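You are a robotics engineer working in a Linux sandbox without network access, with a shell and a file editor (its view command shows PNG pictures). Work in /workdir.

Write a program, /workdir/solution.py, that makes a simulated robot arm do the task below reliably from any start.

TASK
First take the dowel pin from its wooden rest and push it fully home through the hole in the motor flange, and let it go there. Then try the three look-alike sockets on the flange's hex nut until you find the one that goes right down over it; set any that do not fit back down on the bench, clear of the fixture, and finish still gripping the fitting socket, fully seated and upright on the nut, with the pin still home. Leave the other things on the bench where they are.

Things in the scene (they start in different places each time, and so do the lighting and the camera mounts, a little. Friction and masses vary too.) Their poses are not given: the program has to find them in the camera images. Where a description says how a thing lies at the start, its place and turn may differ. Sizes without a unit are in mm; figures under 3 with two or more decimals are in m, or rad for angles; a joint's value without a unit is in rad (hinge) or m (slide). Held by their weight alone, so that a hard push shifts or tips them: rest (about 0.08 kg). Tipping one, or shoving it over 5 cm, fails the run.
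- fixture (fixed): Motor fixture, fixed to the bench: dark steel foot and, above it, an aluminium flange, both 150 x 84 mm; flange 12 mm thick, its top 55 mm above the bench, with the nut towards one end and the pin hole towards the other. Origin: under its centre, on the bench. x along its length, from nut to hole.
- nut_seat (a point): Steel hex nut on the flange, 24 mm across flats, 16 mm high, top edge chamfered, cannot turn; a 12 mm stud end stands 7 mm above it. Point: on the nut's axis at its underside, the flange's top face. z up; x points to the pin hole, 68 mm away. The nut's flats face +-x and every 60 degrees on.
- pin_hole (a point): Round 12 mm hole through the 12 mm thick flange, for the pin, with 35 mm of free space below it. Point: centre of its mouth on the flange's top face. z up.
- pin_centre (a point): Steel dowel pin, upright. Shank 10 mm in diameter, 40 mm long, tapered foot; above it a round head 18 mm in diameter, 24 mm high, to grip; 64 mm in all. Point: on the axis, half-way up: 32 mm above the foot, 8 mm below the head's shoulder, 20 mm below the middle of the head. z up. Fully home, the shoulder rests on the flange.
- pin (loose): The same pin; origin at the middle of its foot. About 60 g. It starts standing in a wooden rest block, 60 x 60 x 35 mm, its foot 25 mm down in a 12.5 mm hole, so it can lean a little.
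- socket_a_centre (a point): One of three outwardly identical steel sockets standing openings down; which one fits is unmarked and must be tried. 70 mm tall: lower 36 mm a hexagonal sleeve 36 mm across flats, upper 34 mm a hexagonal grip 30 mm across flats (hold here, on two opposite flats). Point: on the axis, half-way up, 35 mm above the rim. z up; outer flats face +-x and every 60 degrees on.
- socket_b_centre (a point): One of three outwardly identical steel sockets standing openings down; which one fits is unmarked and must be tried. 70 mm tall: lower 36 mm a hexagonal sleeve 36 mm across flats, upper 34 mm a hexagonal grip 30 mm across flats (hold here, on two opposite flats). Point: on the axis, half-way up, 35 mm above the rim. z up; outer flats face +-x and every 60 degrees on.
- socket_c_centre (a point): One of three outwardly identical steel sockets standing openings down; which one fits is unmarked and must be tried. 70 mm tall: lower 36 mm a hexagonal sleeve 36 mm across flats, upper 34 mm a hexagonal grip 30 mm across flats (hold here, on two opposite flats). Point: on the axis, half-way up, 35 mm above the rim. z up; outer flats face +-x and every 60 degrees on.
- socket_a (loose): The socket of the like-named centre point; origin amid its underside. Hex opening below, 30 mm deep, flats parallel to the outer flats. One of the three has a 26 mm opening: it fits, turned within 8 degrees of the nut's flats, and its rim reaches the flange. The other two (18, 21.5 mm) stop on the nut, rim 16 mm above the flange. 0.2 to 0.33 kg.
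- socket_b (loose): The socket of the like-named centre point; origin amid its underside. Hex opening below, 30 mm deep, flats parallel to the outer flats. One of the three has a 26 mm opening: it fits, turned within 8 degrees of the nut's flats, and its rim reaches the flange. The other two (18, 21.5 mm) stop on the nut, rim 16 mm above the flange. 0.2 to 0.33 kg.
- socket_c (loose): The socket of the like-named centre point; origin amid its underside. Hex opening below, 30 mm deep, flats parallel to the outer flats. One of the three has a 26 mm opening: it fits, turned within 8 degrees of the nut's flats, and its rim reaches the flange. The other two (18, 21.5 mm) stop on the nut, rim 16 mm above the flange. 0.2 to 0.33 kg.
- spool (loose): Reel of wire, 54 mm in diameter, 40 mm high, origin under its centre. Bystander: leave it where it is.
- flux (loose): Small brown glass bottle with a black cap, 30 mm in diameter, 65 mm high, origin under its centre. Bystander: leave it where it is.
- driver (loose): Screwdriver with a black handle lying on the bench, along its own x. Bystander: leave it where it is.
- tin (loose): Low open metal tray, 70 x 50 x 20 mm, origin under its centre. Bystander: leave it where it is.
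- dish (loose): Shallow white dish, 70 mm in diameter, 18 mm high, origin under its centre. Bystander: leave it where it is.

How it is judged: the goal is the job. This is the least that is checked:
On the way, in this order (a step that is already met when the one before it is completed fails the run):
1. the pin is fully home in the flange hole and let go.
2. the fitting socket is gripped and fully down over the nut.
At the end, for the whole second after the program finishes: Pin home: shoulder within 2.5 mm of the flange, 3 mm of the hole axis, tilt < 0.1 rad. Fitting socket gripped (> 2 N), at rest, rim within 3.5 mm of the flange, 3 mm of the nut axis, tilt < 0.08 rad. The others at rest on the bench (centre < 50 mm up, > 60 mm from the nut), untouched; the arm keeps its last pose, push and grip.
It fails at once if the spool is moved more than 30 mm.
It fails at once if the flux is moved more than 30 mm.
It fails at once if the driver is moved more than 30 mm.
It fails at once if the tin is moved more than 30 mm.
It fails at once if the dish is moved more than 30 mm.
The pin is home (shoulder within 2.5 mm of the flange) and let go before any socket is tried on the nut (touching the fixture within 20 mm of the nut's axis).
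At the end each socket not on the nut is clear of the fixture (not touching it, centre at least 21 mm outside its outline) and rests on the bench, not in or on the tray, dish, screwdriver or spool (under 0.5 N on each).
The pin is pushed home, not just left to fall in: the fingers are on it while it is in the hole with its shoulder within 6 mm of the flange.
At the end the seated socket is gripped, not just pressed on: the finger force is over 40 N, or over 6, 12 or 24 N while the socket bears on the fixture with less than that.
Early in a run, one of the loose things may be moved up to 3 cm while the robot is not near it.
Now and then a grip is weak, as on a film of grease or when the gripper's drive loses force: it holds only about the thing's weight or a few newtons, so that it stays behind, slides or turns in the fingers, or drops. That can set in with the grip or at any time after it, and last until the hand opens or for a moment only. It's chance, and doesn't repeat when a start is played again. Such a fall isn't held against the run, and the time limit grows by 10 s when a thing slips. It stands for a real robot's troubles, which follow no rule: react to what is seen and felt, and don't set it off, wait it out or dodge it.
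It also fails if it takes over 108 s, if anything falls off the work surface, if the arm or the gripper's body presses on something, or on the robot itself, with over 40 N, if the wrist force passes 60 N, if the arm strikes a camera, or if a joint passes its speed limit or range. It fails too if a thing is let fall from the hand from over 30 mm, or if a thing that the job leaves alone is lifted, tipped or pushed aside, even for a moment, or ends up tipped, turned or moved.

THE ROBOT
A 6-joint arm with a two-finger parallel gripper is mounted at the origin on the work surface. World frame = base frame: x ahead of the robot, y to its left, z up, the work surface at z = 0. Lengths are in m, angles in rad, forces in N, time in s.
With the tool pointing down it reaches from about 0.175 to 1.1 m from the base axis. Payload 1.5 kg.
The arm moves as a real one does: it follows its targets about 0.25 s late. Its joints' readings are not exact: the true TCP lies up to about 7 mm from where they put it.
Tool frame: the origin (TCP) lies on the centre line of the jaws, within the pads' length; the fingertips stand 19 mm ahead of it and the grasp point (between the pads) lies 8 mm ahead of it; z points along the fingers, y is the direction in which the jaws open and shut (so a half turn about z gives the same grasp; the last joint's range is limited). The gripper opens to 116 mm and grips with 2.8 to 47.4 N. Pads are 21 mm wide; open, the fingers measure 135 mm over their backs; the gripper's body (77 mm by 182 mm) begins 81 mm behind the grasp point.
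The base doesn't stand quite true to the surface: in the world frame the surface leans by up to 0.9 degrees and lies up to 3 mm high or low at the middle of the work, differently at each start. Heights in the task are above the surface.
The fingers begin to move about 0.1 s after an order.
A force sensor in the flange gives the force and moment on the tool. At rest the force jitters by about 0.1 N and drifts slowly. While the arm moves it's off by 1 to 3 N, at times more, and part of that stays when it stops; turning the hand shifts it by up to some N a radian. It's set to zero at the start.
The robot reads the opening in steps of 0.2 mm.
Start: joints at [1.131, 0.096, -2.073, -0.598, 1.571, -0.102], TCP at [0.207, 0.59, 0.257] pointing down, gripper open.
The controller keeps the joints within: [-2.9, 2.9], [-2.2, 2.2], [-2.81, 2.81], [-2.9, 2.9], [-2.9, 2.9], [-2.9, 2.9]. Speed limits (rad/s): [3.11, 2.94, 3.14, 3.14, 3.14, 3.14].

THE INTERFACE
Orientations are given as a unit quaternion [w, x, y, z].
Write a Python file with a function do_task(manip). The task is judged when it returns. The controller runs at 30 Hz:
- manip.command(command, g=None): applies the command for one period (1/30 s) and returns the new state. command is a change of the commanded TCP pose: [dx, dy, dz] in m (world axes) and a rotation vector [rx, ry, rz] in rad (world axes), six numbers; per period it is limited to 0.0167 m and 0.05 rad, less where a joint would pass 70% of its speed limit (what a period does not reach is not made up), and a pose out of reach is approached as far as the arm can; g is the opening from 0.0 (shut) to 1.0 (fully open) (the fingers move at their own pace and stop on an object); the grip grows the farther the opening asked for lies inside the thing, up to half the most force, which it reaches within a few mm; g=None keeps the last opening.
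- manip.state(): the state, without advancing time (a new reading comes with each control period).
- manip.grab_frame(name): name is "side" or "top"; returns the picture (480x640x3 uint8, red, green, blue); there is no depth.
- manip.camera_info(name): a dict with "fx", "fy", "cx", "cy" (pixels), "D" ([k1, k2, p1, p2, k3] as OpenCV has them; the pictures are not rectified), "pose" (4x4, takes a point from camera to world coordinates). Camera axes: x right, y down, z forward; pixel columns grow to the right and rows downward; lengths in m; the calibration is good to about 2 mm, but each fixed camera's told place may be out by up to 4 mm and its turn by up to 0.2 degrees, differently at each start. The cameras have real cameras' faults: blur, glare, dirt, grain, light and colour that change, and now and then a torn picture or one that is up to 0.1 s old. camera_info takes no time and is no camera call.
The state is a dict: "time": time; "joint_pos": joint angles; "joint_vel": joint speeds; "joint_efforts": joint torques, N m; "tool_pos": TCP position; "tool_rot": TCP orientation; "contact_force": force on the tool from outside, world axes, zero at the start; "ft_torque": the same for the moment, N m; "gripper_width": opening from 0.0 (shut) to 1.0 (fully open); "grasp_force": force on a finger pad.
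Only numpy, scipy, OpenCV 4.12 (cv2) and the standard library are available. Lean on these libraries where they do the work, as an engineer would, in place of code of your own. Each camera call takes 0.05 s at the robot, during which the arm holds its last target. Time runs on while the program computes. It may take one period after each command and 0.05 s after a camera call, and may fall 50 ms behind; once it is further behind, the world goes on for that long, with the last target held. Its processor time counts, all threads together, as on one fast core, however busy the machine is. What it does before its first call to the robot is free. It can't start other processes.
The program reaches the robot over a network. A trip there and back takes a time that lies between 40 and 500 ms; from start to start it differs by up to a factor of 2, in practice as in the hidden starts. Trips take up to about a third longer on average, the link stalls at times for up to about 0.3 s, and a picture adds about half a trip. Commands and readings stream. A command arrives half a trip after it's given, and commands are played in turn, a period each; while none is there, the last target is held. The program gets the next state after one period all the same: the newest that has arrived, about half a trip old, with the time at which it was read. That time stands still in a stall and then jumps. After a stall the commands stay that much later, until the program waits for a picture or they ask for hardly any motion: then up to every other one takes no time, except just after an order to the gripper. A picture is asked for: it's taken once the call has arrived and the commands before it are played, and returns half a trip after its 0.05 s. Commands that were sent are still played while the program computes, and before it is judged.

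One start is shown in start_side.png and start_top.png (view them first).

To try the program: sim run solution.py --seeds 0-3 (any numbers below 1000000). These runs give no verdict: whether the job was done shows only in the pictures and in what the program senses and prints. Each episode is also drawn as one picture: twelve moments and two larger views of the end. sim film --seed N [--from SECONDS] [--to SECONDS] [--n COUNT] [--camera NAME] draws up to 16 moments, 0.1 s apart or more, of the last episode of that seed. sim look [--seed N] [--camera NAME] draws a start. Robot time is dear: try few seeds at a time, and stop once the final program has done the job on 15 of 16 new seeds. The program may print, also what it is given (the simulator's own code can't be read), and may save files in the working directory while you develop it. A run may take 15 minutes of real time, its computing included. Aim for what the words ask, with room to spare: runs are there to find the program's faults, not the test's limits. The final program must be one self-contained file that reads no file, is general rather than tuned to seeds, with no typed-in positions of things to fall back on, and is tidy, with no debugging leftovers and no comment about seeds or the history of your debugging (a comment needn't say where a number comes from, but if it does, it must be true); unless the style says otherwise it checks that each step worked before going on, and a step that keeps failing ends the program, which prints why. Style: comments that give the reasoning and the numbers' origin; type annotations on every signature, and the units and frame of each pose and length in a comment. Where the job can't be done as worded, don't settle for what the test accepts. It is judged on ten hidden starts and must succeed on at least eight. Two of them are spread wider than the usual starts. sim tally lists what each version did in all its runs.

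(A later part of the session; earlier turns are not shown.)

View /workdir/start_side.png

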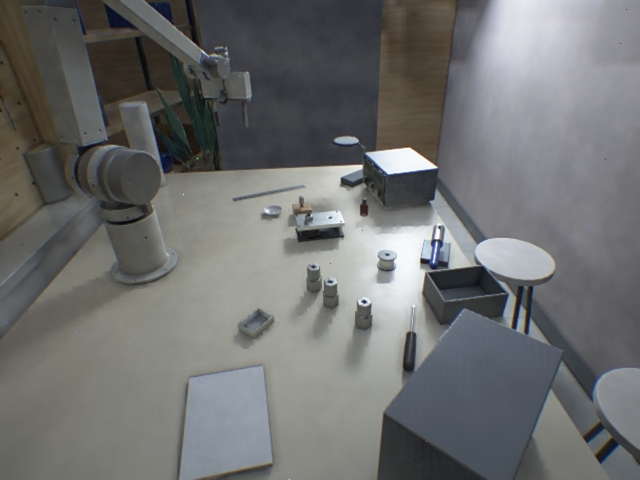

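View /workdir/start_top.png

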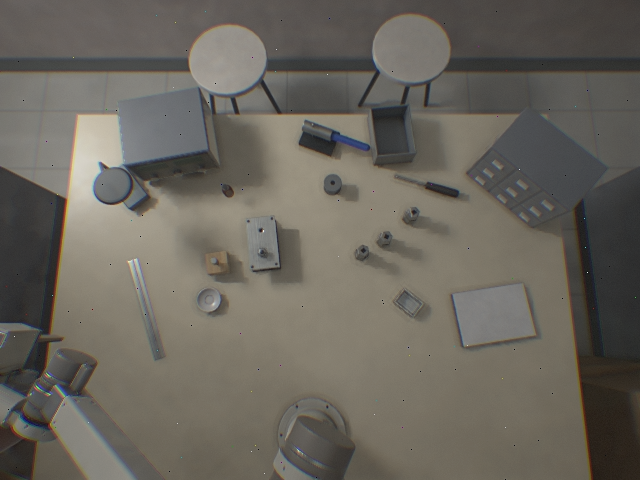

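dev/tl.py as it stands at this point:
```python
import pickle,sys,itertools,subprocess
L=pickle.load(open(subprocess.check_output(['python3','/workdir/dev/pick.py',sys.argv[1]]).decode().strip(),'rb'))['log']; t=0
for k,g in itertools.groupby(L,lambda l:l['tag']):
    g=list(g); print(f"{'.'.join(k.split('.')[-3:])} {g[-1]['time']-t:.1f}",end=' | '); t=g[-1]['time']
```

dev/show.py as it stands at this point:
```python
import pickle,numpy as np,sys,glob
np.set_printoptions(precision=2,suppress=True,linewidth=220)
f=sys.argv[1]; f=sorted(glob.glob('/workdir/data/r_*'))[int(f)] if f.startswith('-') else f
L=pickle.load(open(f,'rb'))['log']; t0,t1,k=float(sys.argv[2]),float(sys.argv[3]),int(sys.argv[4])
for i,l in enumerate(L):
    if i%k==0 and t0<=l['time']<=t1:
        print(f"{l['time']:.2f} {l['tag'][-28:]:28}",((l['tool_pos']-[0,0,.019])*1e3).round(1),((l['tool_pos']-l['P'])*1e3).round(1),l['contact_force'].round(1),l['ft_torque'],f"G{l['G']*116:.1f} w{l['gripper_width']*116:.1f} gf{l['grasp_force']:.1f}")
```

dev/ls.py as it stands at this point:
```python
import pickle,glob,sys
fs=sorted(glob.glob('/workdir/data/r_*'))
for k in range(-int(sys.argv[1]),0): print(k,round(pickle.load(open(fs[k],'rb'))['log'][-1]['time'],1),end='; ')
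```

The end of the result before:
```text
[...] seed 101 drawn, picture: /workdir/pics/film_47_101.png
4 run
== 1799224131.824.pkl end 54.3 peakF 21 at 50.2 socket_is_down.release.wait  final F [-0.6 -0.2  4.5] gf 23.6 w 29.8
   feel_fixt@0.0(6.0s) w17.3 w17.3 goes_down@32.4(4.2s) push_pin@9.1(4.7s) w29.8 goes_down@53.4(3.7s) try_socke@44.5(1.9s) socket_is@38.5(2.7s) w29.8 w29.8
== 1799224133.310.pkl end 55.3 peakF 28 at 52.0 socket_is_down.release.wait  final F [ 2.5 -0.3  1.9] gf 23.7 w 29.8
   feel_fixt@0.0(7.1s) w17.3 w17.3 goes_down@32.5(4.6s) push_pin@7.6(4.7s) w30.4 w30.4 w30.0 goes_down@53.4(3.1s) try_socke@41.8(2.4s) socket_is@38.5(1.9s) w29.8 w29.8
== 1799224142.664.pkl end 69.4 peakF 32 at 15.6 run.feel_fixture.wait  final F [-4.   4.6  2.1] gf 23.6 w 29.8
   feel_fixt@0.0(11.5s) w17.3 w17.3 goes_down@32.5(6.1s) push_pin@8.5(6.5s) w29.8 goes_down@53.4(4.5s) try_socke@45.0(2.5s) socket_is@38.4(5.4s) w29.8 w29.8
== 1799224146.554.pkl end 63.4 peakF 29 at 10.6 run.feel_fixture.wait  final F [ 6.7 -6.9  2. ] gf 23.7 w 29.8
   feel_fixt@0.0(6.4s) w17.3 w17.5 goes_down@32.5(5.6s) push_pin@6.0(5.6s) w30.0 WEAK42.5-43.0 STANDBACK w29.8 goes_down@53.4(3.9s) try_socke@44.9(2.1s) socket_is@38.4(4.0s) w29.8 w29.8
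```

```bash
cd /workdir; cd dev; python3 tl.py 69.4; echo; cd ..; python3 dev/show.py data/r_1799224142.664.pkl 2 25.5 8
```

```bash
cd /workdir; python3 dev/show.py data/r_1799224131.824.pkl 13.3 14.8 1;python3 dev/show.py data/r_1799224131.824.pkl 18.2 19.8 1; echo; python3 dev/show.py data/r_1799224146.554.pkl 41.8 43.6 2
```

View /workdir/pics/film_47_0.png

```text
run.feel_fixture.move 2.9 | feel_fixture.settle.wait 0.3 | run.feel_fixture.wait 0.5 | run.feel_fixture.feel_down 11.5 | run.feel_fixture.wait 0.4 | run.feel_fixture.feel_nut 3.9 | run.feel_fixture.move 1.1 | run.feel_fixture.feel_nut 4.2 | take_pin.travel.move 2.1 | take_pin.settle.wait 0.8 | take_pin.grip.wait 0.6 | take_pin.release.wait 0.3 | take_pin.rotate.move 1.5 | grip_firmly.grip.wait 0.6 | home_pin.take_pin.move 0.8 | enter_hole.travel.move 1.6 | tare.settle.wait 0.4 | find_way.goes_down.feel_down 6.1 | home_pin.push_pin.feel_down 6.5 | push_pin.release.wait 0.4 | take_socket.travel.move 2.6 | take_socket.settle.wait 0.3 | seat_socket.take_socket.wait 0.5 | take_socket.release.wait 0.4 | take_socket.rotate.move 1.5 | grip_firmly.grip.wait 0.6 | try_socket.travel.move 2.1 | tare.settle.wait 0.5 | find_way.goes_down.feel_down 4.5 | seat_socket.try_socket.feel_down 2.6 | socket_is_down.release.wait 0.4 | try_socket.socket_is_down.wait 0.3 | try_socket.socket_is_down.feel_down 5.4 | socket_is_down.settle.wait 0.0 | grip_firmly.grip.wait 0.5 | run.seat_socket.wait 0.5 | grip_firmly.grip.wait 0.0 | 
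2.17 run.feel_fixture.move        [395.  317.4 164. ] [-93.  146.2  44.2] [-3.   1.3  0.1] [ 0.01  0.03 -0.02] G56.0 w56.0 gf0.0
2.44 run.feel_fixture.move        [452.1 231.4 139.4] [-63.4 101.   48. ] [-4.4  1.7 -0. ] [ 0.02  0.01 -0.02] G56.0 w56.0 gf0.0
2.72 run.feel_fixture.move        [498.5 153.  110. ] [-12.9  16.5  46. ] [-3.5 -0.2  0.7] [-0.09 -0.03 -0.03] G56.0 w56.0 gf0.0
2.98 feel_fixture.settle.wait     [509.1 138.   81.6] [-2.2  1.5 14.6] [-4.4  2.1 -0.2] [ 0.01  0.03 -0.04] G56.0 w56.0 gf0.0
3.24 run.feel_fixture.wait        [510.3 137.4  68.8] [-1.1  0.9  1.8] [-3.9  1.6  0.3] [ 0.01  0.04 -0.03] G56.0 w56.0 gf0.0
3.51 run.feel_fixture.wait        [510.8 137.   68.1] [-0.6  0.5  1.1] [-4.   1.8  0.3] [ 0.    0.03 -0.03] G56.0 w56.0 gf0.0
3.77 run.feel_fixture.feel_down   [510.7 136.8  67.4] [-1.4  0.7  1. ] [-4.1  1.6  0.6] [ 0.02  0.04 -0.02] G56.0 w56.0 gf0.0
4.04 run.feel_fixture.feel_down   [510.9 136.8  67.3] [-1.3  0.7  1.6] [-4.   2.   0.3] [ 0.01  0.04 -0.03] G56.0 w56.0 gf0.0
4.31 run.feel_fixture.feel_down   [512.2 136.6  66.8] [0.1 0.5 1.4] [-4.   1.6  0.4] [ 0.02  0.03 -0.05] G56.0 w56.0 gf0.0
4.58 run.feel_fixture.feel_down   [512.4 136.5  66.5] [0.4 0.4 1.5] [-4.1  1.6  0.3] [-0.    0.04 -0.04] G56.0 w56.0 gf0.0
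4.84 run.feel_fixture.feel_down   [512.4 136.5  66.1] [0.6 0.4 1.5] [-4.   1.5  0.4] [ 0.01  0.05 -0.04] G56.0 w56.0 gf0.0
5.11 run.feel_fixture.feel_down   [512.6 136.5  65.9] [0.9 0.5 1.5] [-4.3  1.5  0.4] [ 0.02  0.04 -0.03] G56.0 w56.0 gf0.0
5.38 run.feel_fixture.feel_down   [512.6 136.5  65.8] [1.2 0.5 1.5] [-4.   1.4  0.5] [-0.01  0.05 -0.04] G56.0 w56.0 gf0.0
5.63 run.feel_fixture.feel_down   [512.7 136.5  65.7] [1.5 0.5 1.5] [-4.1  1.7  0.1] [ 0.02  0.04 -0.04] G56.0 w56.0 gf0.0
5.91 run.feel_fixture.feel_down   [512.8 136.5  65.8] [1.9 0.5 1.6] [-4.2  1.6  0.1] [-0.    0.06 -0.04] G56.0 w56.0 gf0.0
6.17 run.feel_fixture.feel_down   [512.9 136.5  65.8] [2.2 0.5 1.6] [-4.3  1.6  0.5] [ 0.01  0.05 -0.03] G56.0 w56.0 gf0.0
6.45 run.feel_fixture.feel_down   [511.3 136.3  64.8] [0.7 0.3 1.1] [-4.2  1.6  0.1] [ 0.01  0.05 -0.04] G56.0 w56.0 gf0.0
6.72 run.feel_fixture.feel_down   [510.7 136.2  64.5] [0.1 0.2 1.5] [-3.8  1.6  0.8] [-0.    0.05 -0.05] G56.0 w56.0 gf0.0
6.98 run.feel_fixture.feel_down   [511.1 136.3  64.8] [0.4 0.2 1.6] [-4.   1.7  0.4] [ 0.01  0.03 -0.04] G56.0 w56.0 gf0.0
7.25 run.feel_fixture.feel_down   [511.  136.3  64.2] [0.2 0.2 1.3] [-3.9  1.5  0.2] [ 0.01  0.03 -0.03] G56.0 w56.0 gf0.0
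7.51 run.feel_fixture.feel_down   [510.9 136.3  64.1] [0.1 0.2 1.6] [-3.7  1.8  0.4] [ 0.    0.04 -0.  ] G56.0 w56.0 gf0.0
7.78 run.feel_fixture.feel_down   [510.8 136.2  63.2] [-0.1  0.1  1.3] [-3.7  1.4  0.5] [ 0.01  0.03 -0.03] G56.0 w56.0 gf0.0
8.05 run.feel_fixture.feel_down   [510.7 136.2  62.9] [-0.3  0.   1.4] [-3.7  1.6  0.4] [ 0.01  0.03 -0.05] G56.0 w56.0 gf0.0
8.31 run.feel_fixture.feel_down   [510.8 136.3  62.3] [-0.2  0.   1.5] [-3.7  1.7  0.3] [ 0.01  0.03 -0.04] G56.0 w56.0 gf0.0
8.57 run.feel_fixture.feel_down   [510.8 136.3  61.8] [-0.3 -0.   1.5] [-3.8  1.5  0.4] [ 0.01  0.03 -0.03] G56.0 w56.0 gf0.0
8.84 run.feel_fixture.feel_down   [510.8 136.3  61.1] [-0.4 -0.   1.5] [-3.7  1.5  0.1] [ 0.01  0.03 -0.03] G56.0 w56.0 gf0.0
9.10 run.feel_fixture.feel_down   [510.8 136.3  60.5] [-0.5 -0.1  1.5] [-4.1  1.7  0.4] [ 0.01  0.04 -0.04] G56.0 w56.0 gf0.0
9.38 run.feel_fixture.feel_down   [510.8 136.3  59.7] [-0.6 -0.1  1.4] [-3.9  1.6  0.3] [-0.    0.03 -0.04] G56.0 w56.0 gf0.0
9.64 run.feel_fixture.feel_down   [510.8 136.2  59. ] [-0.7 -0.1  1.5] [-3.9  1.6  0.4] [ 0.    0.03 -0.04] G56.0 w56.0 gf0.0
9.91 run.feel_fixture.feel_down   [510.8 136.2  58.2] [-0.8 -0.2  1.5] [-4.1  1.7  0.6] [-0.    0.04 -0.05] G56.0 w56.0 gf0.0
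10.18 run.feel_fixture.feel_down   [511.5 137.   57.9] [-0.2  0.5  1.6] [-4.2  1.6 -0. ] [ 0.01  0.02 -0.03] G56.0 w56.0 gf0.0
10.44 run.feel_fixture.feel_down   [511.8 137.   57.3] [0.2 0.7 1.5] [-4.3  1.4  0.5] [ 0.01  0.04 -0.04] G56.0 w56.0 gf0.0
10.72 run.feel_fixture.feel_down   [511.9 137.   57.1] [0.3 0.8 1.5] [-4.   1.6  0.2] [ 0.02  0.03 -0.03] G56.0 w56.0 gf0.0
10.98 run.feel_fixture.feel_down   [511.9 137.   56.6] [0.4 0.8 1.5] [-4.4  1.8  0.4] [ 0.01  0.04 -0.04] G56.0 w56.0 gf0.0
11.24 run.feel_fixture.feel_down   [512.  137.   56.4] [0.6 0.9 1.5] [-4.2  1.7  0.5] [ 0.01  0.04 -0.03] G56.0 w56.0 gf0.0
11.51 run.feel_fixture.feel_down   [512.  137.   56.2] [0.7 1.  1.5] [-4.   1.5  0.5] [ 0.01  0.04 -0.03] G56.0 w56.0 gf0.0
11.78 run.feel_fixture.feel_down   [512.1 137.   56. ] [0.9 1.1 1.5] [-4.2  1.9  0.4] [ 0.01  0.04 -0.05] G56.0 w56.0 gf0.0
12.05 run.feel_fixture.feel_down   [512.2 137.1  55.9] [1.1 1.2 1.5] [-4.   1.7  0.1] [ 0.    0.06 -0.03] G56.0 w56.0 gf0.0
12.30 run.feel_fixture.feel_down   [512.2 137.1  55.9] [1.3 1.3 1.6] [-4.3  1.6  0.2] [ 0.02  0.04 -0.03] G56.0 w56.0 gf0.0
12.57 run.feel_fixture.feel_down   [512.3 137.1  55.9] [1.6 1.5 1.6] [-4.   1.8  0.3] [ 0.02  0.04 -0.03] G56.0 w56.0 gf0.0
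12.84 run.feel_fixture.feel_down   [511.4 136.2  55.3] [0.8 0.6 1.2] [-4.   1.8 -0.1] [ 0.02  0.05 -0.04] G56.0 w56.0 gf0.0
13.11 run.feel_fixture.feel_down   [510.9 135.9  54.9] [0.2 0.3 1.5] [-4.1  1.6  0.7] [ 0.    0.04 -0.03] G56.0 w56.0 gf0.0
13.38 run.feel_fixture.feel_down   [511.1 136.   54.9] [0.3 0.3 1.4] [-4.4  2.   0.1] [ 0.    0.03 -0.04] G56.0 w56.0 gf0.0
13.64 run.feel_fixture.feel_down   [510.8 135.9  54.2] [0.  0.1 1.6] [-4.1  1.6  0.2] [ 0.    0.04 -0.03] G56.0 w56.0 gf0.0
13.91 run.feel_fixture.feel_down   [510.9 135.9  53.9] [0.  0.1 1.5] [-3.8  1.8  0.5] [ 0.01  0.03 -0.03] G56.0 w56.0 gf0.0
14.09 run.feel_fixture.feel_down   [510.8 135.9  53.3] [-0.2 -0.   1.6] [-4.1  1.7  0.3] [ 0.01  0.05 -0.04] G56.0 w56.0 gf0.0
14.43 run.feel_fixture.feel_down   [510.8 135.9  52.8] [-0.3 -0.1  1.5] [-4.   1.5  0.4] [ 0.01  0.05 -0.05] G56.0 w56.0 gf0.0
14.71 run.feel_fixture.feel_down   [510.7 135.9  52.1] [-0.4 -0.2  1.5] [-4.   1.5  0.4] [ 0.01  0.04 -0.04] G56.0 w56.0 gf0.0
14.97 run.feel_fixture.feel_down   [510.7 135.9  51.4] [-0.6 -0.3  1.5] [-4.4  1.7  0.3] [ 0.01  0.04 -0.03] G56.0 w56.0 gf0.0
15.23 run.feel_fixture.feel_down   [510.7 135.9  50.8] [-0.7 -0.4  1.5] [-6.4  0.7  3.8] [-0.04  0.57  0.01] G56.0 w56.0 gf1.9
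15.52 run.feel_fixture.wait        [510.7 135.9  50.7] [-0.7 -0.4 -4.7] [-20.7  -1.9  23.6] [-0.55  3.81  0.08] G56.0 w56.0 gf11.6
15.78 run.feel_fixture.feel_nut    [510.4 135.9  51.5] [-0.9 -0.4 -3.8] [-3.9  1.4  0.1] [ 0.    0.04 -0.04] G49.0 w56.0 gf0.0
16.04 run.feel_fixture.feel_nut    [510.5 135.9  54.6] [-0.9 -0.4 -0.7] [-4.   1.9 -0.1] [ 0.01  0.05 -0.04] G49.0 w51.9 gf0.0
16.32 run.feel_fixture.feel_nut    [511.5 136.5  55.9] [0.2 0.2 0.6] [-3.8  1.6 -0. ] [ 0.01  0.04 -0.04] G46.9 w49.0 gf0.0
16.58 run.feel_fixture.feel_nut    [511.5 136.8  56.1] [0.2 0.5 0.8] [-3.9  1.8  0.2] [ 0.01  0.03 -0.04] G45.4 w47.3 gf0.0
16.84 run.feel_fixture.feel_nut    [511.5 136.8  56.1] [0.2 0.5 0.8] [-3.7  1.4  0.1] [ 0.01  0.03 -0.04] G43.7 w46.0 gf0.0
17.12 run.feel_fixture.feel_nut    [511.5 136.8  56.1] [0.2 0.5 0.8] [-3.8  1.8  0.2] [ 0.02  0.04 -0.03] G41.6 w43.9 gf0.0
17.38 run.feel_fixture.feel_nut    [511.5 136.8  56.1] [0.1 0.5 0.8] [-3.9  1.7  0.4] [-0.    0.03 -0.03] G39.8 w42.0 gf0.0
17.64 run.feel_fixture.feel_nut    [511.5 136.8  56.1] [0.1 0.5 0.8] [-3.9  1.7  0. ] [ 0.01  0.04 -0.03] G38.2 w40.5 gf0.0
17.92 run.feel_fixture.feel_nut    [511.5 136.8  56.1] [0.2 0.5 0.8] [-3.8  1.9  0.3] [ 0.01  0.03 -0.04] G36.3 w38.6 gf0.0
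18.17 run.feel_fixture.feel_nut    [511.5 136.8  56.1] [0.2 0.5 0.8] [-3.7  1.8  0.3] [ 0.01  0.04 -0.03] G34.4 w36.7 gf0.0
18.44 run.feel_fixture.feel_nut    [511.5 136.8  56.1] [0.2 0.5 0.8] [-3.7  1.8  0.2] [ 0.    0.04 -0.03] G32.7 w35.0 gf0.0
18.71 run.feel_fixture.feel_nut    [511.5 136.8  56.1] [0.2 0.5 0.8] [-3.8  1.6 -0.1] [ 0.01  0.04 -0.05] G30.8 w33.2 gf0.0
18.97 run.feel_fixture.feel_nut    [511.5 136.8  56.1] [0.1 0.5 0.8] [-3.7  1.8  0.2] [-0.    0.04 -0.03] G29.0 w31.3 gf0.0
19.24 run.feel_fixture.feel_nut    [511.5 136.8  56.1] [0.1 0.5 0.8] [-3.6  1.4  0. ] [ 0.01  0.03 -0.04] G27.2 w29.4 gf0.0
19.51 run.feel_fixture.feel_nut    [511.5 136.8  56.1] [0.1 0.5 0.8] [-3.7  1.6  0. ] [ 0.01  0.04 -0.02] G25.4 w27.7 gf0.0
19.78 run.feel_fixture.move        [511.5 137.4  56.1] [0.1 1.  0.8] [-0.8  7.9 -3.8] [ 1.24 -0.59 -0.1 ] G56.0 w25.8 gf2.9
20.04 run.feel_fixture.move        [511.5 137.5  56.2] [0.2 0.3 0.9] [-3.9  1.9  0.1] [ 0.01  0.05 -0.04] G56.0 w37.2 gf0.0
20.31 run.feel_fixture.move        [511.5 137.5  56.2] [ 0.2 -0.4  0.9] [-3.8  1.   0.4] [ 0.    0.04 -0.03] G56.0 w55.9 gf0.0
20.57 run.feel_fixture.move        [511.5 137.5  56.2] [ 0.3 -0.9  0.9] [-1.9  0.1  0.7] [-0.01  0.01 -0.03] G56.0 w56.0 gf0.0
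20.85 run.feel_fixture.feel_nut    [511.3 138.4  56.2] [0.  0.1 0.9] [-0.3 -0.5 -0. ] [-0.    0.01  0.01] G49.0 w56.0 gf0.0
21.12 run.feel_fixture.feel_nut    [511.2 138.7  56.2] [-0.1  0.4  0.9] [-0.5  0.  -0.1] [ 0.   -0.01 -0.  ] G49.0 w54.0 gf0.0
21.38 run.feel_fixture.feel_nut    [512.  138.8  56.7] [0.7 0.5 1.3] [-0.5 -0.1 -0.2] [-0.    0.01 -0.01] G47.2 w49.0 gf0.0
21.63 run.feel_fixture.feel_nut    [511.8 138.8  56.5] [0.5 0.5 1.2] [-0.5  0.2 -0.1] [ 0.01 -0.   -0.01] G45.6 w47.9 gf0.0
21.91 run.feel_fixture.feel_nut    [511.8 138.8  56.5] [0.5 0.5 1.2] [-0.5  0.2  0. ] [0.   0.01 0.  ] G43.9 w46.0 gf0.0
22.18 run.feel_fixture.feel_nut    [511.8 138.8  56.5] [0.5 0.5 1.2] [-0.2  0.1 -0.1] [0.01 0.01 0.  ] G41.8 w44.1 gf0.0
22.44 run.feel_fixture.feel_nut    [511.8 138.8  56.5] [0.5 0.5 1.2] [-0.6  0.   0.2] [-0.01  0.01 -0.01] G40.1 w42.2 gf0.0
22.71 run.feel_fixture.feel_nut    [511.8 138.8  56.5] [0.5 0.5 1.2] [-0.5  0.2  0. ] [0.01 0.01 0.01] G38.3 w40.5 gf0.0
22.98 run.feel_fixture.feel_nut    [511.8 138.8  56.5] [0.5 0.5 1.2] [-0.1  0.1 -0.3] [ 0.01  0.01 -0.  ] G36.4 w38.8 gf0.0
23.24 run.feel_fixture.feel_nut    [511.8 138.8  56.5] [0.5 0.5 1.2] [-0.7  0.3 -0.2] [ 0.    0.01 -0.01] G34.5 w36.9 gf0.0
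23.50 run.feel_fixture.feel_nut    [511.8 138.8  56.5] [0.5 0.5 1.2] [-0.6  0.1 -0. ] [-0.01  0.01  0.01] G32.8 w35.0 gf0.0
23.77 run.feel_fixture.feel_nut    [511.8 138.8  56.5] [0.5 0.5 1.2] [-0.2  0.1  0.3] [-0.    0.01 -0.01] G31.0 w33.2 gf0.0
24.04 run.feel_fixture.feel_nut    [511.8 138.8  56.5] [0.5 0.5 1.2] [-0.5  0.1 -0.1] [ 0.  0. -0.] G29.2 w31.5 gf0.0
24.30 run.feel_fixture.feel_nut    [511.8 138.8  56.5] [0.5 0.5 1.2] [-0.3  0.   0.1] [ 0.01  0.   -0.02] G27.3 w29.6 gf0.0
24.58 run.feel_fixture.feel_nut    [511.8 138.8  56.5] [0.5 0.5 1.2] [-0.7  0.  -0. ] [0.01 0.01 0.  ] G25.6 w27.7 gf0.0
24.85 run.feel_fixture.feel_nut    [511.8 138.8  56.5] [0.5 0.5 1.2] [-0.5  0.  -0.3] [0.01 0.   0.  ] G24.1 w26.2 gf0.0
```

```text
13.30 run.feel_fixture.feel_nut    [576.7  92.8  56.8] [0.2 0.6 0.8] [ 3.5 -0.7 -0. ] [-0.04 -0.23 -0.05] G29.1 w31.3 gf0.0
13.33 run.feel_fixture.feel_nut    [576.7  92.8  56.8] [0.2 0.6 0.8] [ 3.8 -0.7  0.1] [-0.04 -0.23 -0.07] G28.8 w31.2 gf0.0
13.37 run.feel_fixture.feel_nut    [576.7  92.8  56.8] [0.2 0.6 0.8] [ 3.8 -0.7 -0.1] [-0.06 -0.23 -0.06] G28.7 w31.0 gf0.0
13.39 run.feel_fixture.feel_nut    [576.7  92.8  56.8] [0.2 0.6 0.8] [ 3.5 -1.  -0. ] [-0.06 -0.22 -0.05] G28.5 w30.6 gf0.0
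13.43 run.feel_fixture.feel_nut    [576.7  92.8  56.8] [0.2 0.6 0.8] [ 3.5 -0.7  0.1] [-0.08 -0.22 -0.06] G28.2 w30.4 gf0.1
13.47 run.feel_fixture.feel_nut    [576.7  92.7  56.8] [0.2 0.5 0.8] [ 4.8 -2.8 -0.6] [-0.45 -0.45 -0.07] G27.9 w30.0 gf1.1
13.49 run.feel_fixture.feel_nut    [576.7  92.6  56.9] [0.3 0.5 0.8] [ 5.5 -3.2 -1.6] [-0.54 -0.64 -0.04] G56.0 w29.8 gf1.5
13.53 run.feel_fixture.move        [576.7  92.5  56.9] [0.3 0.4 0.8] [ 6.7 -3.6 -2.6] [-0.63 -0.91 -0.05] G56.0 w29.6 gf1.9
13.57 run.feel_fixture.move        [576.8  92.4  56.9] [0.3 0.3 0.9] [ 8.1 -4.2 -3.5] [-0.78 -1.21 -0.02] G56.0 w29.4 gf2.5
13.60 run.feel_fixture.move        [576.8  92.3  56.9] [0.3 0.2 0.9] [ 8.6 -4.7 -3.8] [-0.91 -1.32 -0.02] G56.0 w29.1 gf2.9
13.63 run.feel_fixture.move        [576.8  92.2  56.9] [0.3 0.2 0.9] [ 9.9 -5.6 -5.2] [-1.02 -1.61  0.  ] G56.0 w28.9 gf3.3
13.66 run.feel_fixture.move        [576.8  92.1  56.9] [0.3 0.2 0.9] [10.2 -5.9 -4.6] [-1.11 -1.59 -0.01] G56.0 w28.7 gf3.5
13.70 run.feel_fixture.move        [576.9  92.   56.9] [0.3 0.2 0.9] [10.9 -6.5 -6.7] [-1.25 -1.75  0.01] G56.0 w28.5 gf4.0
13.72 run.feel_fixture.move        [576.9  91.9  56.9] [0.3 0.3 0.9] [10.2 -7.1 -7.9] [-1.37 -1.62 -0.  ] G56.0 w28.3 gf4.2
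13.77 run.feel_fixture.move        [576.8  92.3  56.9] [0.2 0.8 0.9] [ 3.2 -0.  -0.3] [-0.   -0.21 -0.06] G56.0 w29.8 gf0.0
13.80 run.feel_fixture.move        [576.8  92.4  56.9] [0.1 1.  0.9] [ 3.4 -0.4 -0.3] [-0.02 -0.23 -0.07] G56.0 w32.7 gf0.0
13.82 run.feel_fixture.move        [576.9  92.4  56.9] [0.1 1.2 0.9] [ 3.7 -0.5 -0.3] [-0.05 -0.25 -0.09] G56.0 w35.3 gf0.0
13.86 run.feel_fixture.move        [576.8  92.5  56.9] [0.1 1.3 0.9] [ 3.5 -0.7 -0.4] [-0.05 -0.24 -0.07] G56.0 w39.3 gf0.0
13.90 run.feel_fixture.move        [576.9  92.5  56.9] [0.  1.5 0.9] [ 3.7 -0.3 -0.1] [-0.04 -0.23 -0.06] G56.0 w44.6 gf0.0
13.93 run.feel_fixture.move        [576.9  92.5  56.9] [-0.   1.6  0.9] [ 3.9 -0.6  0.2] [-0.04 -0.22 -0.05] G56.0 w48.8 gf0.0
13.97 run.feel_fixture.move        [576.8  92.5  56.9] [-0.   1.7  0.9] [ 3.4 -0.5  0.5] [-0.03 -0.18 -0.06] G56.0 w52.4 gf0.0
14.00 run.feel_fixture.move        [576.8  92.5  56.9] [-0.1  1.8  0.9] [ 3.4 -0.3  0.6] [-0.03 -0.2  -0.06] G56.0 w54.1 gf0.0
14.03 run.feel_fixture.move        [576.8  92.5  56.9] [-0.1  1.9  0.9] [ 3.2 -0.5 -0.4] [-0.04 -0.2  -0.06] G56.0 w54.9 gf0.0
14.07 run.feel_fixture.move        [576.9  92.5  56.9] [-0.1  2.   0.9] [ 2.7 -0.6 -0.7] [-0.03 -0.19 -0.04] G56.0 w55.5 gf0.0
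14.09 run.feel_fixture.move        [576.8  92.5  56.9] [-0.2  2.1  0.9] [ 2.3 -0.4 -0. ] [-0.01 -0.18 -0.05] G56.0 w55.7 gf0.0
14.13 run.feel_fixture.move        [576.9  92.5  56.9] [-0.2  2.3  0.9] [ 2.   0.3 -0.2] [-0.01 -0.16 -0.04] G56.0 w55.9 gf0.0
14.17 run.feel_fixture.move        [576.9  92.5  56.9] [-0.2  2.4  0.9] [1.9 0.1 0.2] [-0.   -0.17 -0.04] G56.0 w56.0 gf0.0
14.19 run.feel_fixture.move        [576.9  92.5  56.9] [-0.3  2.5  0.9] [2.3 0.5 0.3] [-0.02 -0.15 -0.03] G56.0 w56.0 gf0.0
14.23 run.feel_fixture.move        [576.8  92.5  56.9] [-0.3  2.6  0.9] [3.  0.3 0. ] [-0.01 -0.15 -0.03] G56.0 w56.0 gf0.0
14.27 run.feel_fixture.move        [576.9  92.5  56.9] [-0.3  2.7  0.9] [ 2.3 -0.  -0.5] [ 0.01 -0.14 -0.03] G56.0 w56.0 gf0.0
14.29 run.feel_fixture.move        [576.9  92.5  56.9] [-0.4  2.8  0.9] [ 2.4 -0.1 -0.6] [-0.01 -0.14 -0.01] G56.0 w56.0 gf0.0
14.33 run.feel_fixture.move        [576.9  92.5  56.9] [-0.4  2.9  0.9] [2.  0.1 0.2] [-0.01 -0.1  -0.  ] G56.0 w56.0 gf0.0
14.37 run.feel_fixture.move        [576.9  92.5  56.9] [-0.4  3.   0.9] [ 1.8 -0.2 -0.4] [ 0.01 -0.11 -0.  ] G56.0 w56.0 gf0.0
14.40 run.feel_fixture.move        [576.8  92.5  56.9] [-0.5  3.   0.9] [ 2.1 -0.3  0.5] [ 0.   -0.09 -0.  ] G56.0 w56.0 gf0.0
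14.43 run.feel_fixture.move        [576.9  92.5  56.9] [-0.5  3.1  0.9] [ 2.2 -0.1  0.2] [-0.   -0.09 -0.  ] G56.0 w56.0 gf0.0
14.46 run.feel_fixture.move        [576.9  92.5  56.9] [-0.5  3.1  0.9] [ 1.4 -0.1 -0.1] [ 0.01 -0.06  0.01] G56.0 w56.0 gf0.0
14.50 run.feel_fixture.move        [576.9  92.5  56.9] [-0.5  3.   0.9] [ 0.9 -0.1  0.1] [ 0.01 -0.07  0.  ] G56.0 w56.0 gf0.0
14.53 run.feel_fixture.move        [576.9  92.5  56.9] [-0.4  3.   0.9] [0.3 0.3 0.2] [ 0.02 -0.04  0.01] G56.0 w56.0 gf0.0
14.57 run.feel_fixture.move        [576.8  92.5  56.9] [-0.4  3.   0.9] [ 0.9  0.1 -0.2] [ 0.02 -0.04 -0.02] G56.0 w56.0 gf0.0
14.59 run.feel_fixture.move        [576.9  92.5  56.9] [-0.4  3.   0.9] [ 0.9 -0.  -0.3] [ 0.02 -0.04 -0.01] G56.0 w56.0 gf0.0
14.62 run.feel_fixture.move        [576.9  92.5  56.9] [-0.4  3.   0.9] [0.9 0.1 0.1] [ 0.   -0.03  0.02] G56.0 w56.0 gf0.0
14.66 run.feel_fixture.feel_nut    [576.8  92.5  56.9] [-0.4  3.   0.9] [0.2 0.  0.2] [ 0.01 -0.01  0.01] G49.0 w56.0 gf0.0
14.69 run.feel_fixture.feel_nut    [576.8  92.5  56.9] [-0.4  3.   0.9] [ 0.4 -0.5  0.1] [-0.02  0.    0.01] G49.0 w56.0 gf0.0
14.73 run.feel_fixture.feel_nut    [576.9  92.5  56.9] [-0.4  3.   0.9] [0.2 0.3 0.2] [0.   0.01 0.02] G49.0 w56.0 gf0.0
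14.77 run.feel_fixture.feel_nut    [576.9  92.5  56.9] [-0.4  3.   0.9] [-0.2 -0.1  0.3] [-0.02  0.03  0.01] G49.0 w56.0 gf0.0
14.80 run.feel_fixture.feel_nut    [576.8  92.5  56.9] [-0.4  3.   0.9] [-0.3 -0.6 -0.1] [-0.01  0.02  0.01] G49.0 w56.0 gf0.0
18.20 run.feel_fixture.feel_nut    [577.8  90.   57.3] [0.5 0.4 1.2] [-0.5 -0.3 -0. ] [-0.01  0.05  0.  ] G30.2 w32.3 gf0.0
18.23 run.feel_fixture.feel_nut    [577.8  89.9  57.3] [0.5 0.4 1.2] [-0.5 -0.1 -0.1] [ 0.02  0.03 -0.  ] G29.9 w32.1 gf0.0
18.26 run.feel_fixture.feel_nut    [577.8  89.9  57.3] [0.5 0.4 1.2] [-0.5  0.1  0.1] [-0.    0.02 -0.01] G29.6 w31.9 gf0.0
18.30 run.feel_fixture.feel_nut    [577.8  90.   57.3] [0.5 0.4 1.2] [-0.6 -0.2 -0.1] [0.01 0.05 0.  ] G29.4 w31.7 gf0.0
18.32 run.feel_fixture.feel_nut    [577.8  90.   57.3] [0.5 0.4 1.2] [-0.6 -0.2 -0.3] [0.01 0.05 0.01] G29.2 w31.7 gf0.0
18.36 run.feel_fixture.feel_nut    [577.8  89.9  57.3] [0.5 0.4 1.2] [-0.7 -0.1 -0.5] [-0.    0.03  0.  ] G29.2 w31.5 gf0.0
18.40 run.feel_fixture.feel_nut    [577.8  89.9  57.3] [0.5 0.4 1.2] [-0.6 -0.1 -0.2] [-0.    0.02  0.01] G29.0 w31.3 gf0.0
18.43 run.feel_fixture.feel_nut    [577.8  90.   57.3] [0.5 0.4 1.2] [-0.5 -0.  -0. ] [-0.    0.02  0.  ] G28.8 w31.2 gf0.0
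18.47 run.feel_fixture.feel_nut    [577.8  89.9  57.2] [0.5 0.4 1.2] [-0.5  0.1 -0.2] [-0.    0.04 -0.01] G28.7 w31.0 gf0.0
18.49 run.feel_fixture.feel_nut    [577.8  89.9  57.3] [0.5 0.4 1.2] [-0.6  0.1 -0.2] [0.   0.03 0.  ] G28.5 w30.8 gf0.0
18.52 run.feel_fixture.feel_nut    [577.8  89.9  57.3] [0.5 0.4 1.2] [-0.4  0.1 -0.1] [ 0.01  0.03 -0.01] G28.3 w30.6 gf0.0
18.57 run.feel_fixture.feel_nut    [577.8  89.9  57.3] [0.5 0.4 1.2] [-0.5  0.  -0. ] [-0.    0.03 -0.01] G28.1 w30.4 gf0.0
18.60 run.feel_fixture.feel_nut    [577.8  90.   57.2] [0.5 0.4 1.2] [-3.1  0.2  1.8] [ 0.04  0.65 -0.02] G27.9 w30.2 gf1.4
18.63 run.feel_fixture.feel_nut    [577.7  90.   57.2] [0.4 0.4 1.2] [-8.7 -0.2  6.1] [-0.04  1.85 -0.01] G56.0 w29.8 gf3.9
19.42 take_pin.travel.move         [577.6  90.1  57. ] [0.3 0.5 0.9] [-0.4 -0.1  0.3] [-0.01  0.05 -0.  ] G42.0 w56.0 gf0.0
19.45 take_pin.travel.move         [577.6  90.1  57.1] [0.3 0.5 0.3] [-0.5  0.1  0.1] [-0.01  0.03 -0.01] G42.0 w56.0 gf0.0
19.47 take_pin.travel.move         [577.6  90.1  57.1] [ 0.3  0.5 -1.3] [-0.5  0.2  0. ] [-0.01  0.03  0.  ] G42.0 w56.0 gf0.0
19.52 take_pin.travel.move         [577.6  90.1  57.1] [ 0.3  0.5 -4.3] [-0.3  0.1 -0. ] [-0.    0.03  0.01] G42.0 w56.0 gf0.0
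19.55 take_pin.travel.move         [577.6  90.1  57.1] [ 0.3  0.5 -8.6] [-0.4 -0.3  0. ] [-0.01  0.04 -0.  ] G42.0 w56.0 gf0.0
19.58 take_pin.travel.move         [577.6  90.1  57.1] [  0.3   0.5 -14.1] [-0.5 -0.  -0.2] [-0.01  0.01  0.01] G42.0 w56.0 gf0.0
19.62 take_pin.travel.move         [577.6  90.1  57.1] [  0.3   0.5 -20.2] [-0.7  0.2  0. ] [-0.01  0.03 -0.  ] G42.0 w56.0 gf0.0
19.65 take_pin.travel.move         [577.6  90.1  57.1] [  0.3   0.3 -26.3] [-0.5 -0.1 -0.1] [-0.01  0.03 -0.  ] G42.0 w56.0 gf0.0
19.68 take_pin.travel.move         [577.6  90.1  57.1] [  0.4  -0.8 -31.9] [-0.4 -0.   0.1] [0.   0.02 0.01] G42.0 w54.5 gf0.0
19.70 take_pin.travel.move         [577.6  90.1  57.1] [  0.6  -4.1 -36.1] [-0.4 -0.2 -0. ] [-0.01  0.02  0.  ] G42.0 w53.2 gf0.0
19.75 take_pin.travel.move         [577.6  90.1  57.1] [  1.  -10.5 -38.8] [-0.2 -0.2  0.2] [-0.    0.03  0.  ] G42.0 w47.9 gf0.0
19.78 take_pin.travel.move         [577.6  90.1  57.3] [  1.7 -20.6 -39.8] [-0.2 -0.1 -0.8] [-0.01  0.04  0.  ] G42.0 w45.0 gf0.0

41.83 take_socket.rotate.move      [ 377.4 -185.1   43.7] [0.1 0.5 0.7] [  2.5 -17.8   0.1] [-0.6  -0.11 -0.18] G52.0 w52.1 gf0.0
41.88 grip_firmly.grip.wait        [ 377.4 -185.1   43.7] [0.1 0.5 0.7] [  2.4 -17.6   0.5] [-0.62 -0.12 -0.18] G25.0 w52.1 gf0.0
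41.95 grip_firmly.grip.wait        [ 377.4 -185.1   43.7] [0.1 0.5 0.7] [  2.5 -18.4   0.2] [-0.63 -0.08 -0.19] G25.0 w52.1 gf0.0
42.02 grip_firmly.grip.wait        [ 377.4 -185.1   43.7] [0.1 0.5 0.7] [  2.3 -18.   -0.1] [-0.63 -0.07 -0.17] G25.0 w52.1 gf0.0
42.09 grip_firmly.grip.wait        [ 377.4 -185.1   43.7] [0.1 0.5 0.7] [  2.3 -18.   -0.2] [-0.63 -0.07 -0.17] G25.0 w49.2 gf0.0
42.15 grip_firmly.grip.wait        [ 377.4 -185.1   43.7] [0.1 0.5 0.7] [  2.2 -18.    0.2] [-0.64 -0.08 -0.18] G25.0 w42.9 gf0.0
42.23 grip_firmly.grip.wait        [ 377.5 -185.2   43.8] [0.2 0.4 0.8] [  2.6 -18.    0.1] [-0.64 -0.08 -0.18] G25.0 w33.6 gf0.0
42.29 grip_firmly.grip.wait        [ 377.6 -185.3   43.9] [0.2 0.3 0.9] [  2.2 -18.2   0.6] [-0.65 -0.07 -0.18] G25.0 w30.0 gf23.7
42.35 grip_firmly.grip.wait        [ 377.5 -185.3   43.9] [0.2 0.2 0.9] [  2.2 -18.4   0.2] [-0.69 -0.06 -0.17] G25.0 w30.0 gf23.7
42.42 try_socket.travel.move       [ 377.5 -185.3   43.9] [0.2 0.2 0.2] [  1.9 -18.5  -0. ] [-0.7  -0.05 -0.17] G25.0 w30.0 gf23.7
42.48 try_socket.travel.move       [ 377.5 -185.3   43.9] [ 0.2  0.3 -4.4] [  2.3 -18.3   0.1] [-0.63 -0.02 -0.17] G25.0 w30.0 gf8.4
42.56 try_socket.travel.move       [ 377.5 -185.3   43.9] [  0.2   0.3 -14.2] [  2.  -17.9   0.3] [-0.65 -0.04 -0.16] G25.0 w30.0 gf7.3
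42.62 try_socket.travel.move       [ 377.5 -185.3   43.9] [  0.2   0.3 -26.5] [  2.  -18.1   0.3] [-0.65 -0.03 -0.16] G25.0 w30.0 gf7.3
42.68 try_socket.travel.move       [ 377.5 -185.3   44. ] [  0.2   0.3 -37.9] [  2.  -18.4  -0.9] [-0.66 -0.03 -0.18] G25.0 w30.0 gf7.3
42.75 try_socket.travel.move       [ 376.8 -184.8   45. ] [ -0.5   0.8 -47. ] [  2.4 -18.   -1.7] [-0.64 -0.16 -0.17] G25.0 w30.0 gf7.3
42.83 try_socket.travel.move       [ 375.8 -184.1   49.9] [ -1.5   1.5 -52.1] [  3.3 -17.6  -1.9] [-0.59 -0.18 -0.18] G25.0 w30.0 gf7.3
42.88 try_socket.travel.move       [ 375.7 -184.    56.6] [ -1.6   1.6 -55.5] [  2.5 -17.5  -1.8] [-0.6  -0.18 -0.17] G25.0 w30.0 gf7.3
42.95 try_socket.travel.move       [ 375.3 -183.7   65.3] [ -2.1   1.9 -56.7] [  2.6 -17.4  -1.3] [-0.63 -0.16 -0.19] G25.0 w29.6 gf7.2
43.02 seat_socket.release.wait     [ 374.4 -183.1   74.2] [ -2.9   2.5 -36.3] [  2.  -18.   -0.2] [-0.63 -0.08 -0.17] G52.0 w26.2 gf0.0
43.09 seat_socket.release.wait     [ 373.3 -182.3   84.3] [ -4.    3.2 -26.2] [  2.  -18.   -0.2] [-0.63 -0.04 -0.17] G52.0 w25.3 gf0.0
43.16 seat_socket.release.wait     [ 373.2 -182.3   93.8] [ -4.1   3.3 -16.7] [  2.  -17.2  -1. ] [-0.63 -0.05 -0.18] G52.0 w25.1 gf0.0
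43.22 seat_socket.release.wait     [ 374.2 -182.9  101.7] [-3.1  2.6 -8.8] [  1.9 -18.    1.2] [-0.62 -0.05 -0.18] G52.0 w25.3 gf0.0
43.29 seat_socket.release.wait     [ 375.4 -183.8  107.2] [-1.9  1.8 -3.3] [  1.9 -18.6   0.8] [-0.62 -0.08 -0.18] G52.0 w31.2 gf0.0
43.36 stand_back.travel.move       [ 375.5 -183.9  108.2] [-1.8  1.7 -3.1] [  2.  -17.6  -0.2] [-0.63 -0.06 -0.17] G52.0 w39.1 gf0.0
43.42 stand_back.travel.move       [ 375.4 -183.8  108.2] [-1.9  1.7 -7.7] [  1.9 -17.8  -0.6] [-0.62 -0.05 -0.18] G52.0 w47.5 gf0.0
43.49 stand_back.travel.move       [ 375.7 -184.   108.3] [ -1.7   1.6 -17.3] [  1.9 -17.8  -0.5] [-0.61 -0.06 -0.16] G52.0 w50.9 gf0.0
43.55 stand_back.travel.move       [ 375.9 -184.2  108.7] [ -1.3   1.4 -29.2] [  1.8 -17.8  -0.7] [-0.62 -0.07 -0.17] G52.0 w51.7 gf0.0
```

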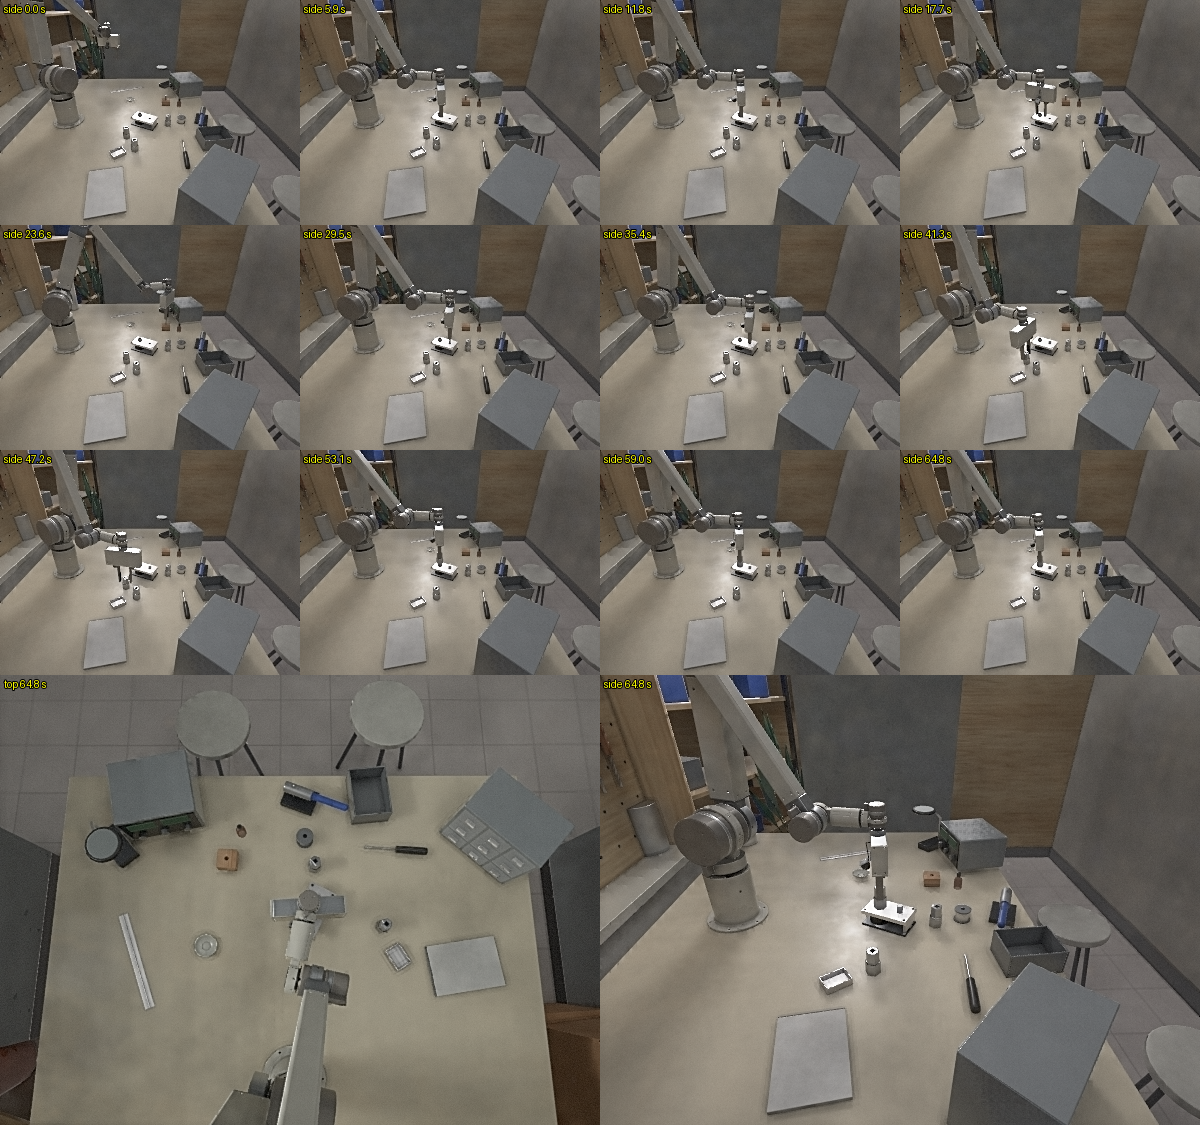

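```bash
cd /workdir; cat dev/common.py; cat > dev/jaw.py <<'E'
import pickle,glob,numpy as np,itertools
from scipy.spatial.transform import Rotation as R
np.set_printoptions(precision=1,suppress=True,linewidth=200)
for f in sorted(glob.glob('/workdir/data/r_*'))[-20:]:
    L=pickle.load(open(f,'rb'))['log']
    ends=[i for i in range(len(L)-1) if L[i]['tag'].endswith('feel_nut') and not L[i+1]['tag'].endswith('feel_nut')]
    for e in ends:
        l=L[e]; y=R.from_quat(np.roll(l['tool_rot'],-1)).apply([0,1,0]); p=l['tool_pos']
        a=np.degrees(np.arcsin(abs(y[:2]@p[:2])/np.hypot(*p[:2])))
        seg=[x for x in L[e-4:e+14] if x['grasp_force']>0.3 and x['time']<l['time']+.5]
        F0=L[e-8]['contact_force']
        F=np.array([np.linalg.norm(x['contact_force']-F0) for x in seg]); w=np.array([x['gripper_width']*116 for x in seg])
        if len(seg)>1 and np.ptp(w)>0: print(f"{f[-12:]} r={np.hypot(*p[:2]):.2f} from tangential {a:3.0f}  n={len(seg)} peak {F.max():4.1f}  N/mm {np.ptp(F)/np.ptp(w):4.1f} w0 {w[0]:.1f}")
E
python3 dev/jaw.py | sort -k5 -n; sed -n 1,40p dev/vtest.py
```

```text
import pickle,cv2,numpy as np
def load(s): return pickle.load(open(f'/workdir/data/s{s}.pkl','rb'))
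def tile(ims,n):
    while len(ims)%n: ims.append(np.zeros_like(ims[0]))
    return np.vstack([np.hstack(ims[i:i+n]) for i in range(0,len(ims),n)])
def save(p,im): cv2.imwrite(p,np.ascontiguousarray(np.clip(im,0,255).astype(np.uint8)[...,::-1]))
2881.634.pkl r=0.46 from tangential   7  n=9 peak 14.0  N/mm  5.8 w0 29.1
3088.786.pkl r=0.46 from tangential   7  n=9 peak 14.0  N/mm  5.8 w0 29.1
3428.782.pkl r=0.46 from tangential   7  n=8 peak 13.1  N/mm  5.8 w0 29.8
3651.769.pkl r=0.46 from tangential   7  n=8 peak 12.9  N/mm  4.8 w0 29.8
4146.554.pkl r=0.46 from tangential   7  n=9 peak 13.6  N/mm  6.3 w0 30.0
3630.801.pkl r=0.58 from tangential   8  n=10 peak 16.4  N/mm  5.7 w0 30.2
4131.824.pkl r=0.58 from tangential   8  n=9 peak 12.3  N/mm  5.6 w0 30.0
3437.320.pkl r=0.52 from tangential   9  n=10 peak 13.4  N/mm  5.4 w0 27.9
4142.664.pkl r=0.53 from tangential  11  n=11 peak  8.0  N/mm  3.6 w0 27.2
3697.251.pkl r=0.52 from tangential  12  n=10 peak  7.2  N/mm  2.7 w0 29.8
4133.310.pkl r=0.44 from tangential  23  n=8 peak  9.5  N/mm  4.3 w0 25.8
3141.320.pkl r=0.49 from tangential  32  n=9 peak 16.7  N/mm  7.3 w0 28.1
3440.613.pkl r=0.49 from tangential  32  n=9 peak 16.0  N/mm  7.2 w0 29.1
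3677.904.pkl r=0.49 from tangential  32  n=10 peak 18.1  N/mm  6.8 w0 29.3
2916.340.pkl r=0.57 from tangential  38  n=8 peak 14.0  N/mm  5.3 w0 36.7
3450.765.pkl r=0.57 from tangential  38  n=8 peak 31.7  N/mm 17.0 w0 37.0
3697.251.pkl r=0.52 from tangential  48  n=2 peak  4.6  N/mm 16.4 w0 24.3
4142.664.pkl r=0.53 from tangential  49  n=2 peak 10.4  N/mm 31.3 w0 25.6
3428.782.pkl r=0.46 from tangential  67  n=2 peak  7.1  N/mm 31.1 w0 38.6
4146.554.pkl r=0.46 from tangential  67  n=3 peak  6.0  N/mm 26.7 w0 38.6
4131.824.pkl r=0.58 from tangential  69  n=2 peak 10.4  N/mm 18.5 w0 30.2
2916.340.pkl r=0.57 from tangential  81  n=2 peak  8.6  N/mm 19.2 w0 37.0
3450.765.pkl r=0.57 from tangential  81  n=2 peak  5.1  N/mm 20.4 w0 37.2
4133.310.pkl r=0.44 from tangential  83  n=2 peak 10.7  N/mm 35.7 w0 31.7
from common import *
import sys,time,os
exec(open('p1_head.py').read()+open('p2_vision.py').read())
np.set_printoptions(precision=2,suppress=True,linewidth=200)
DBG=[];SC=[];PS=[]
nom=load(5)['info']['top']; T=[]
for s in range(140):
    if os.path.exists(f'../data/s{s}.pkl'): d=load(s); cam=Camera(d['info']['top']); im=merge_frames(d['top'][:2])
    else: cam=Camera(nom); im=merge_frames([cv2.imread(f'../looks/top_{s}.png')[...,::-1]])
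    t=time.time(); fx=find_fixture(cam,im); t1=time.time(); pin=find_pin(cam,im); t2=time.time(); xy,sc=socket_candidates(cam,im); t3=time.time()
    if fx is not None: k=outside_flange(fx,xy)>.005; xy,sc=xy[k],sc[k]
    bad=fx is None or abs(fx.yaw)>.6 or pin is None or sc[2]<sc[3]+.15 or DBG[0]<.7; SC.append(sc[:4]); PS.append((DBG+[0])[:2])
    if bad: print(s,fx and round(fx.yaw,2),np.array(DBG),sc[:5],xy[2:4].ravel())
    if pin is not None:
        c=cam.project(at_height(pin,.064)); o=np.rint(c).astype(int)-15; cr=im[o[1]:o[1]+31,o[0]:o[0]+31]; cr=cv2.resize(cr*140/cr.mean(),None,fx=3,fy=3,interpolation=cv2.INTER_CUBIC)
        cv2.circle(cr,tuple(np.rint((c-o+.5)*3-.5).astype(int).tolist()),1,(255,0,0),-1); T.append(cr)
print(t1-t,t2-t1,t3-t2); save('/tmp/a.png',tile(T,16))
print(np.percentile(SC,[0,5,50,95,100],axis=0),np.percentile(PS,[0,5,50,95,100],axis=0))
```

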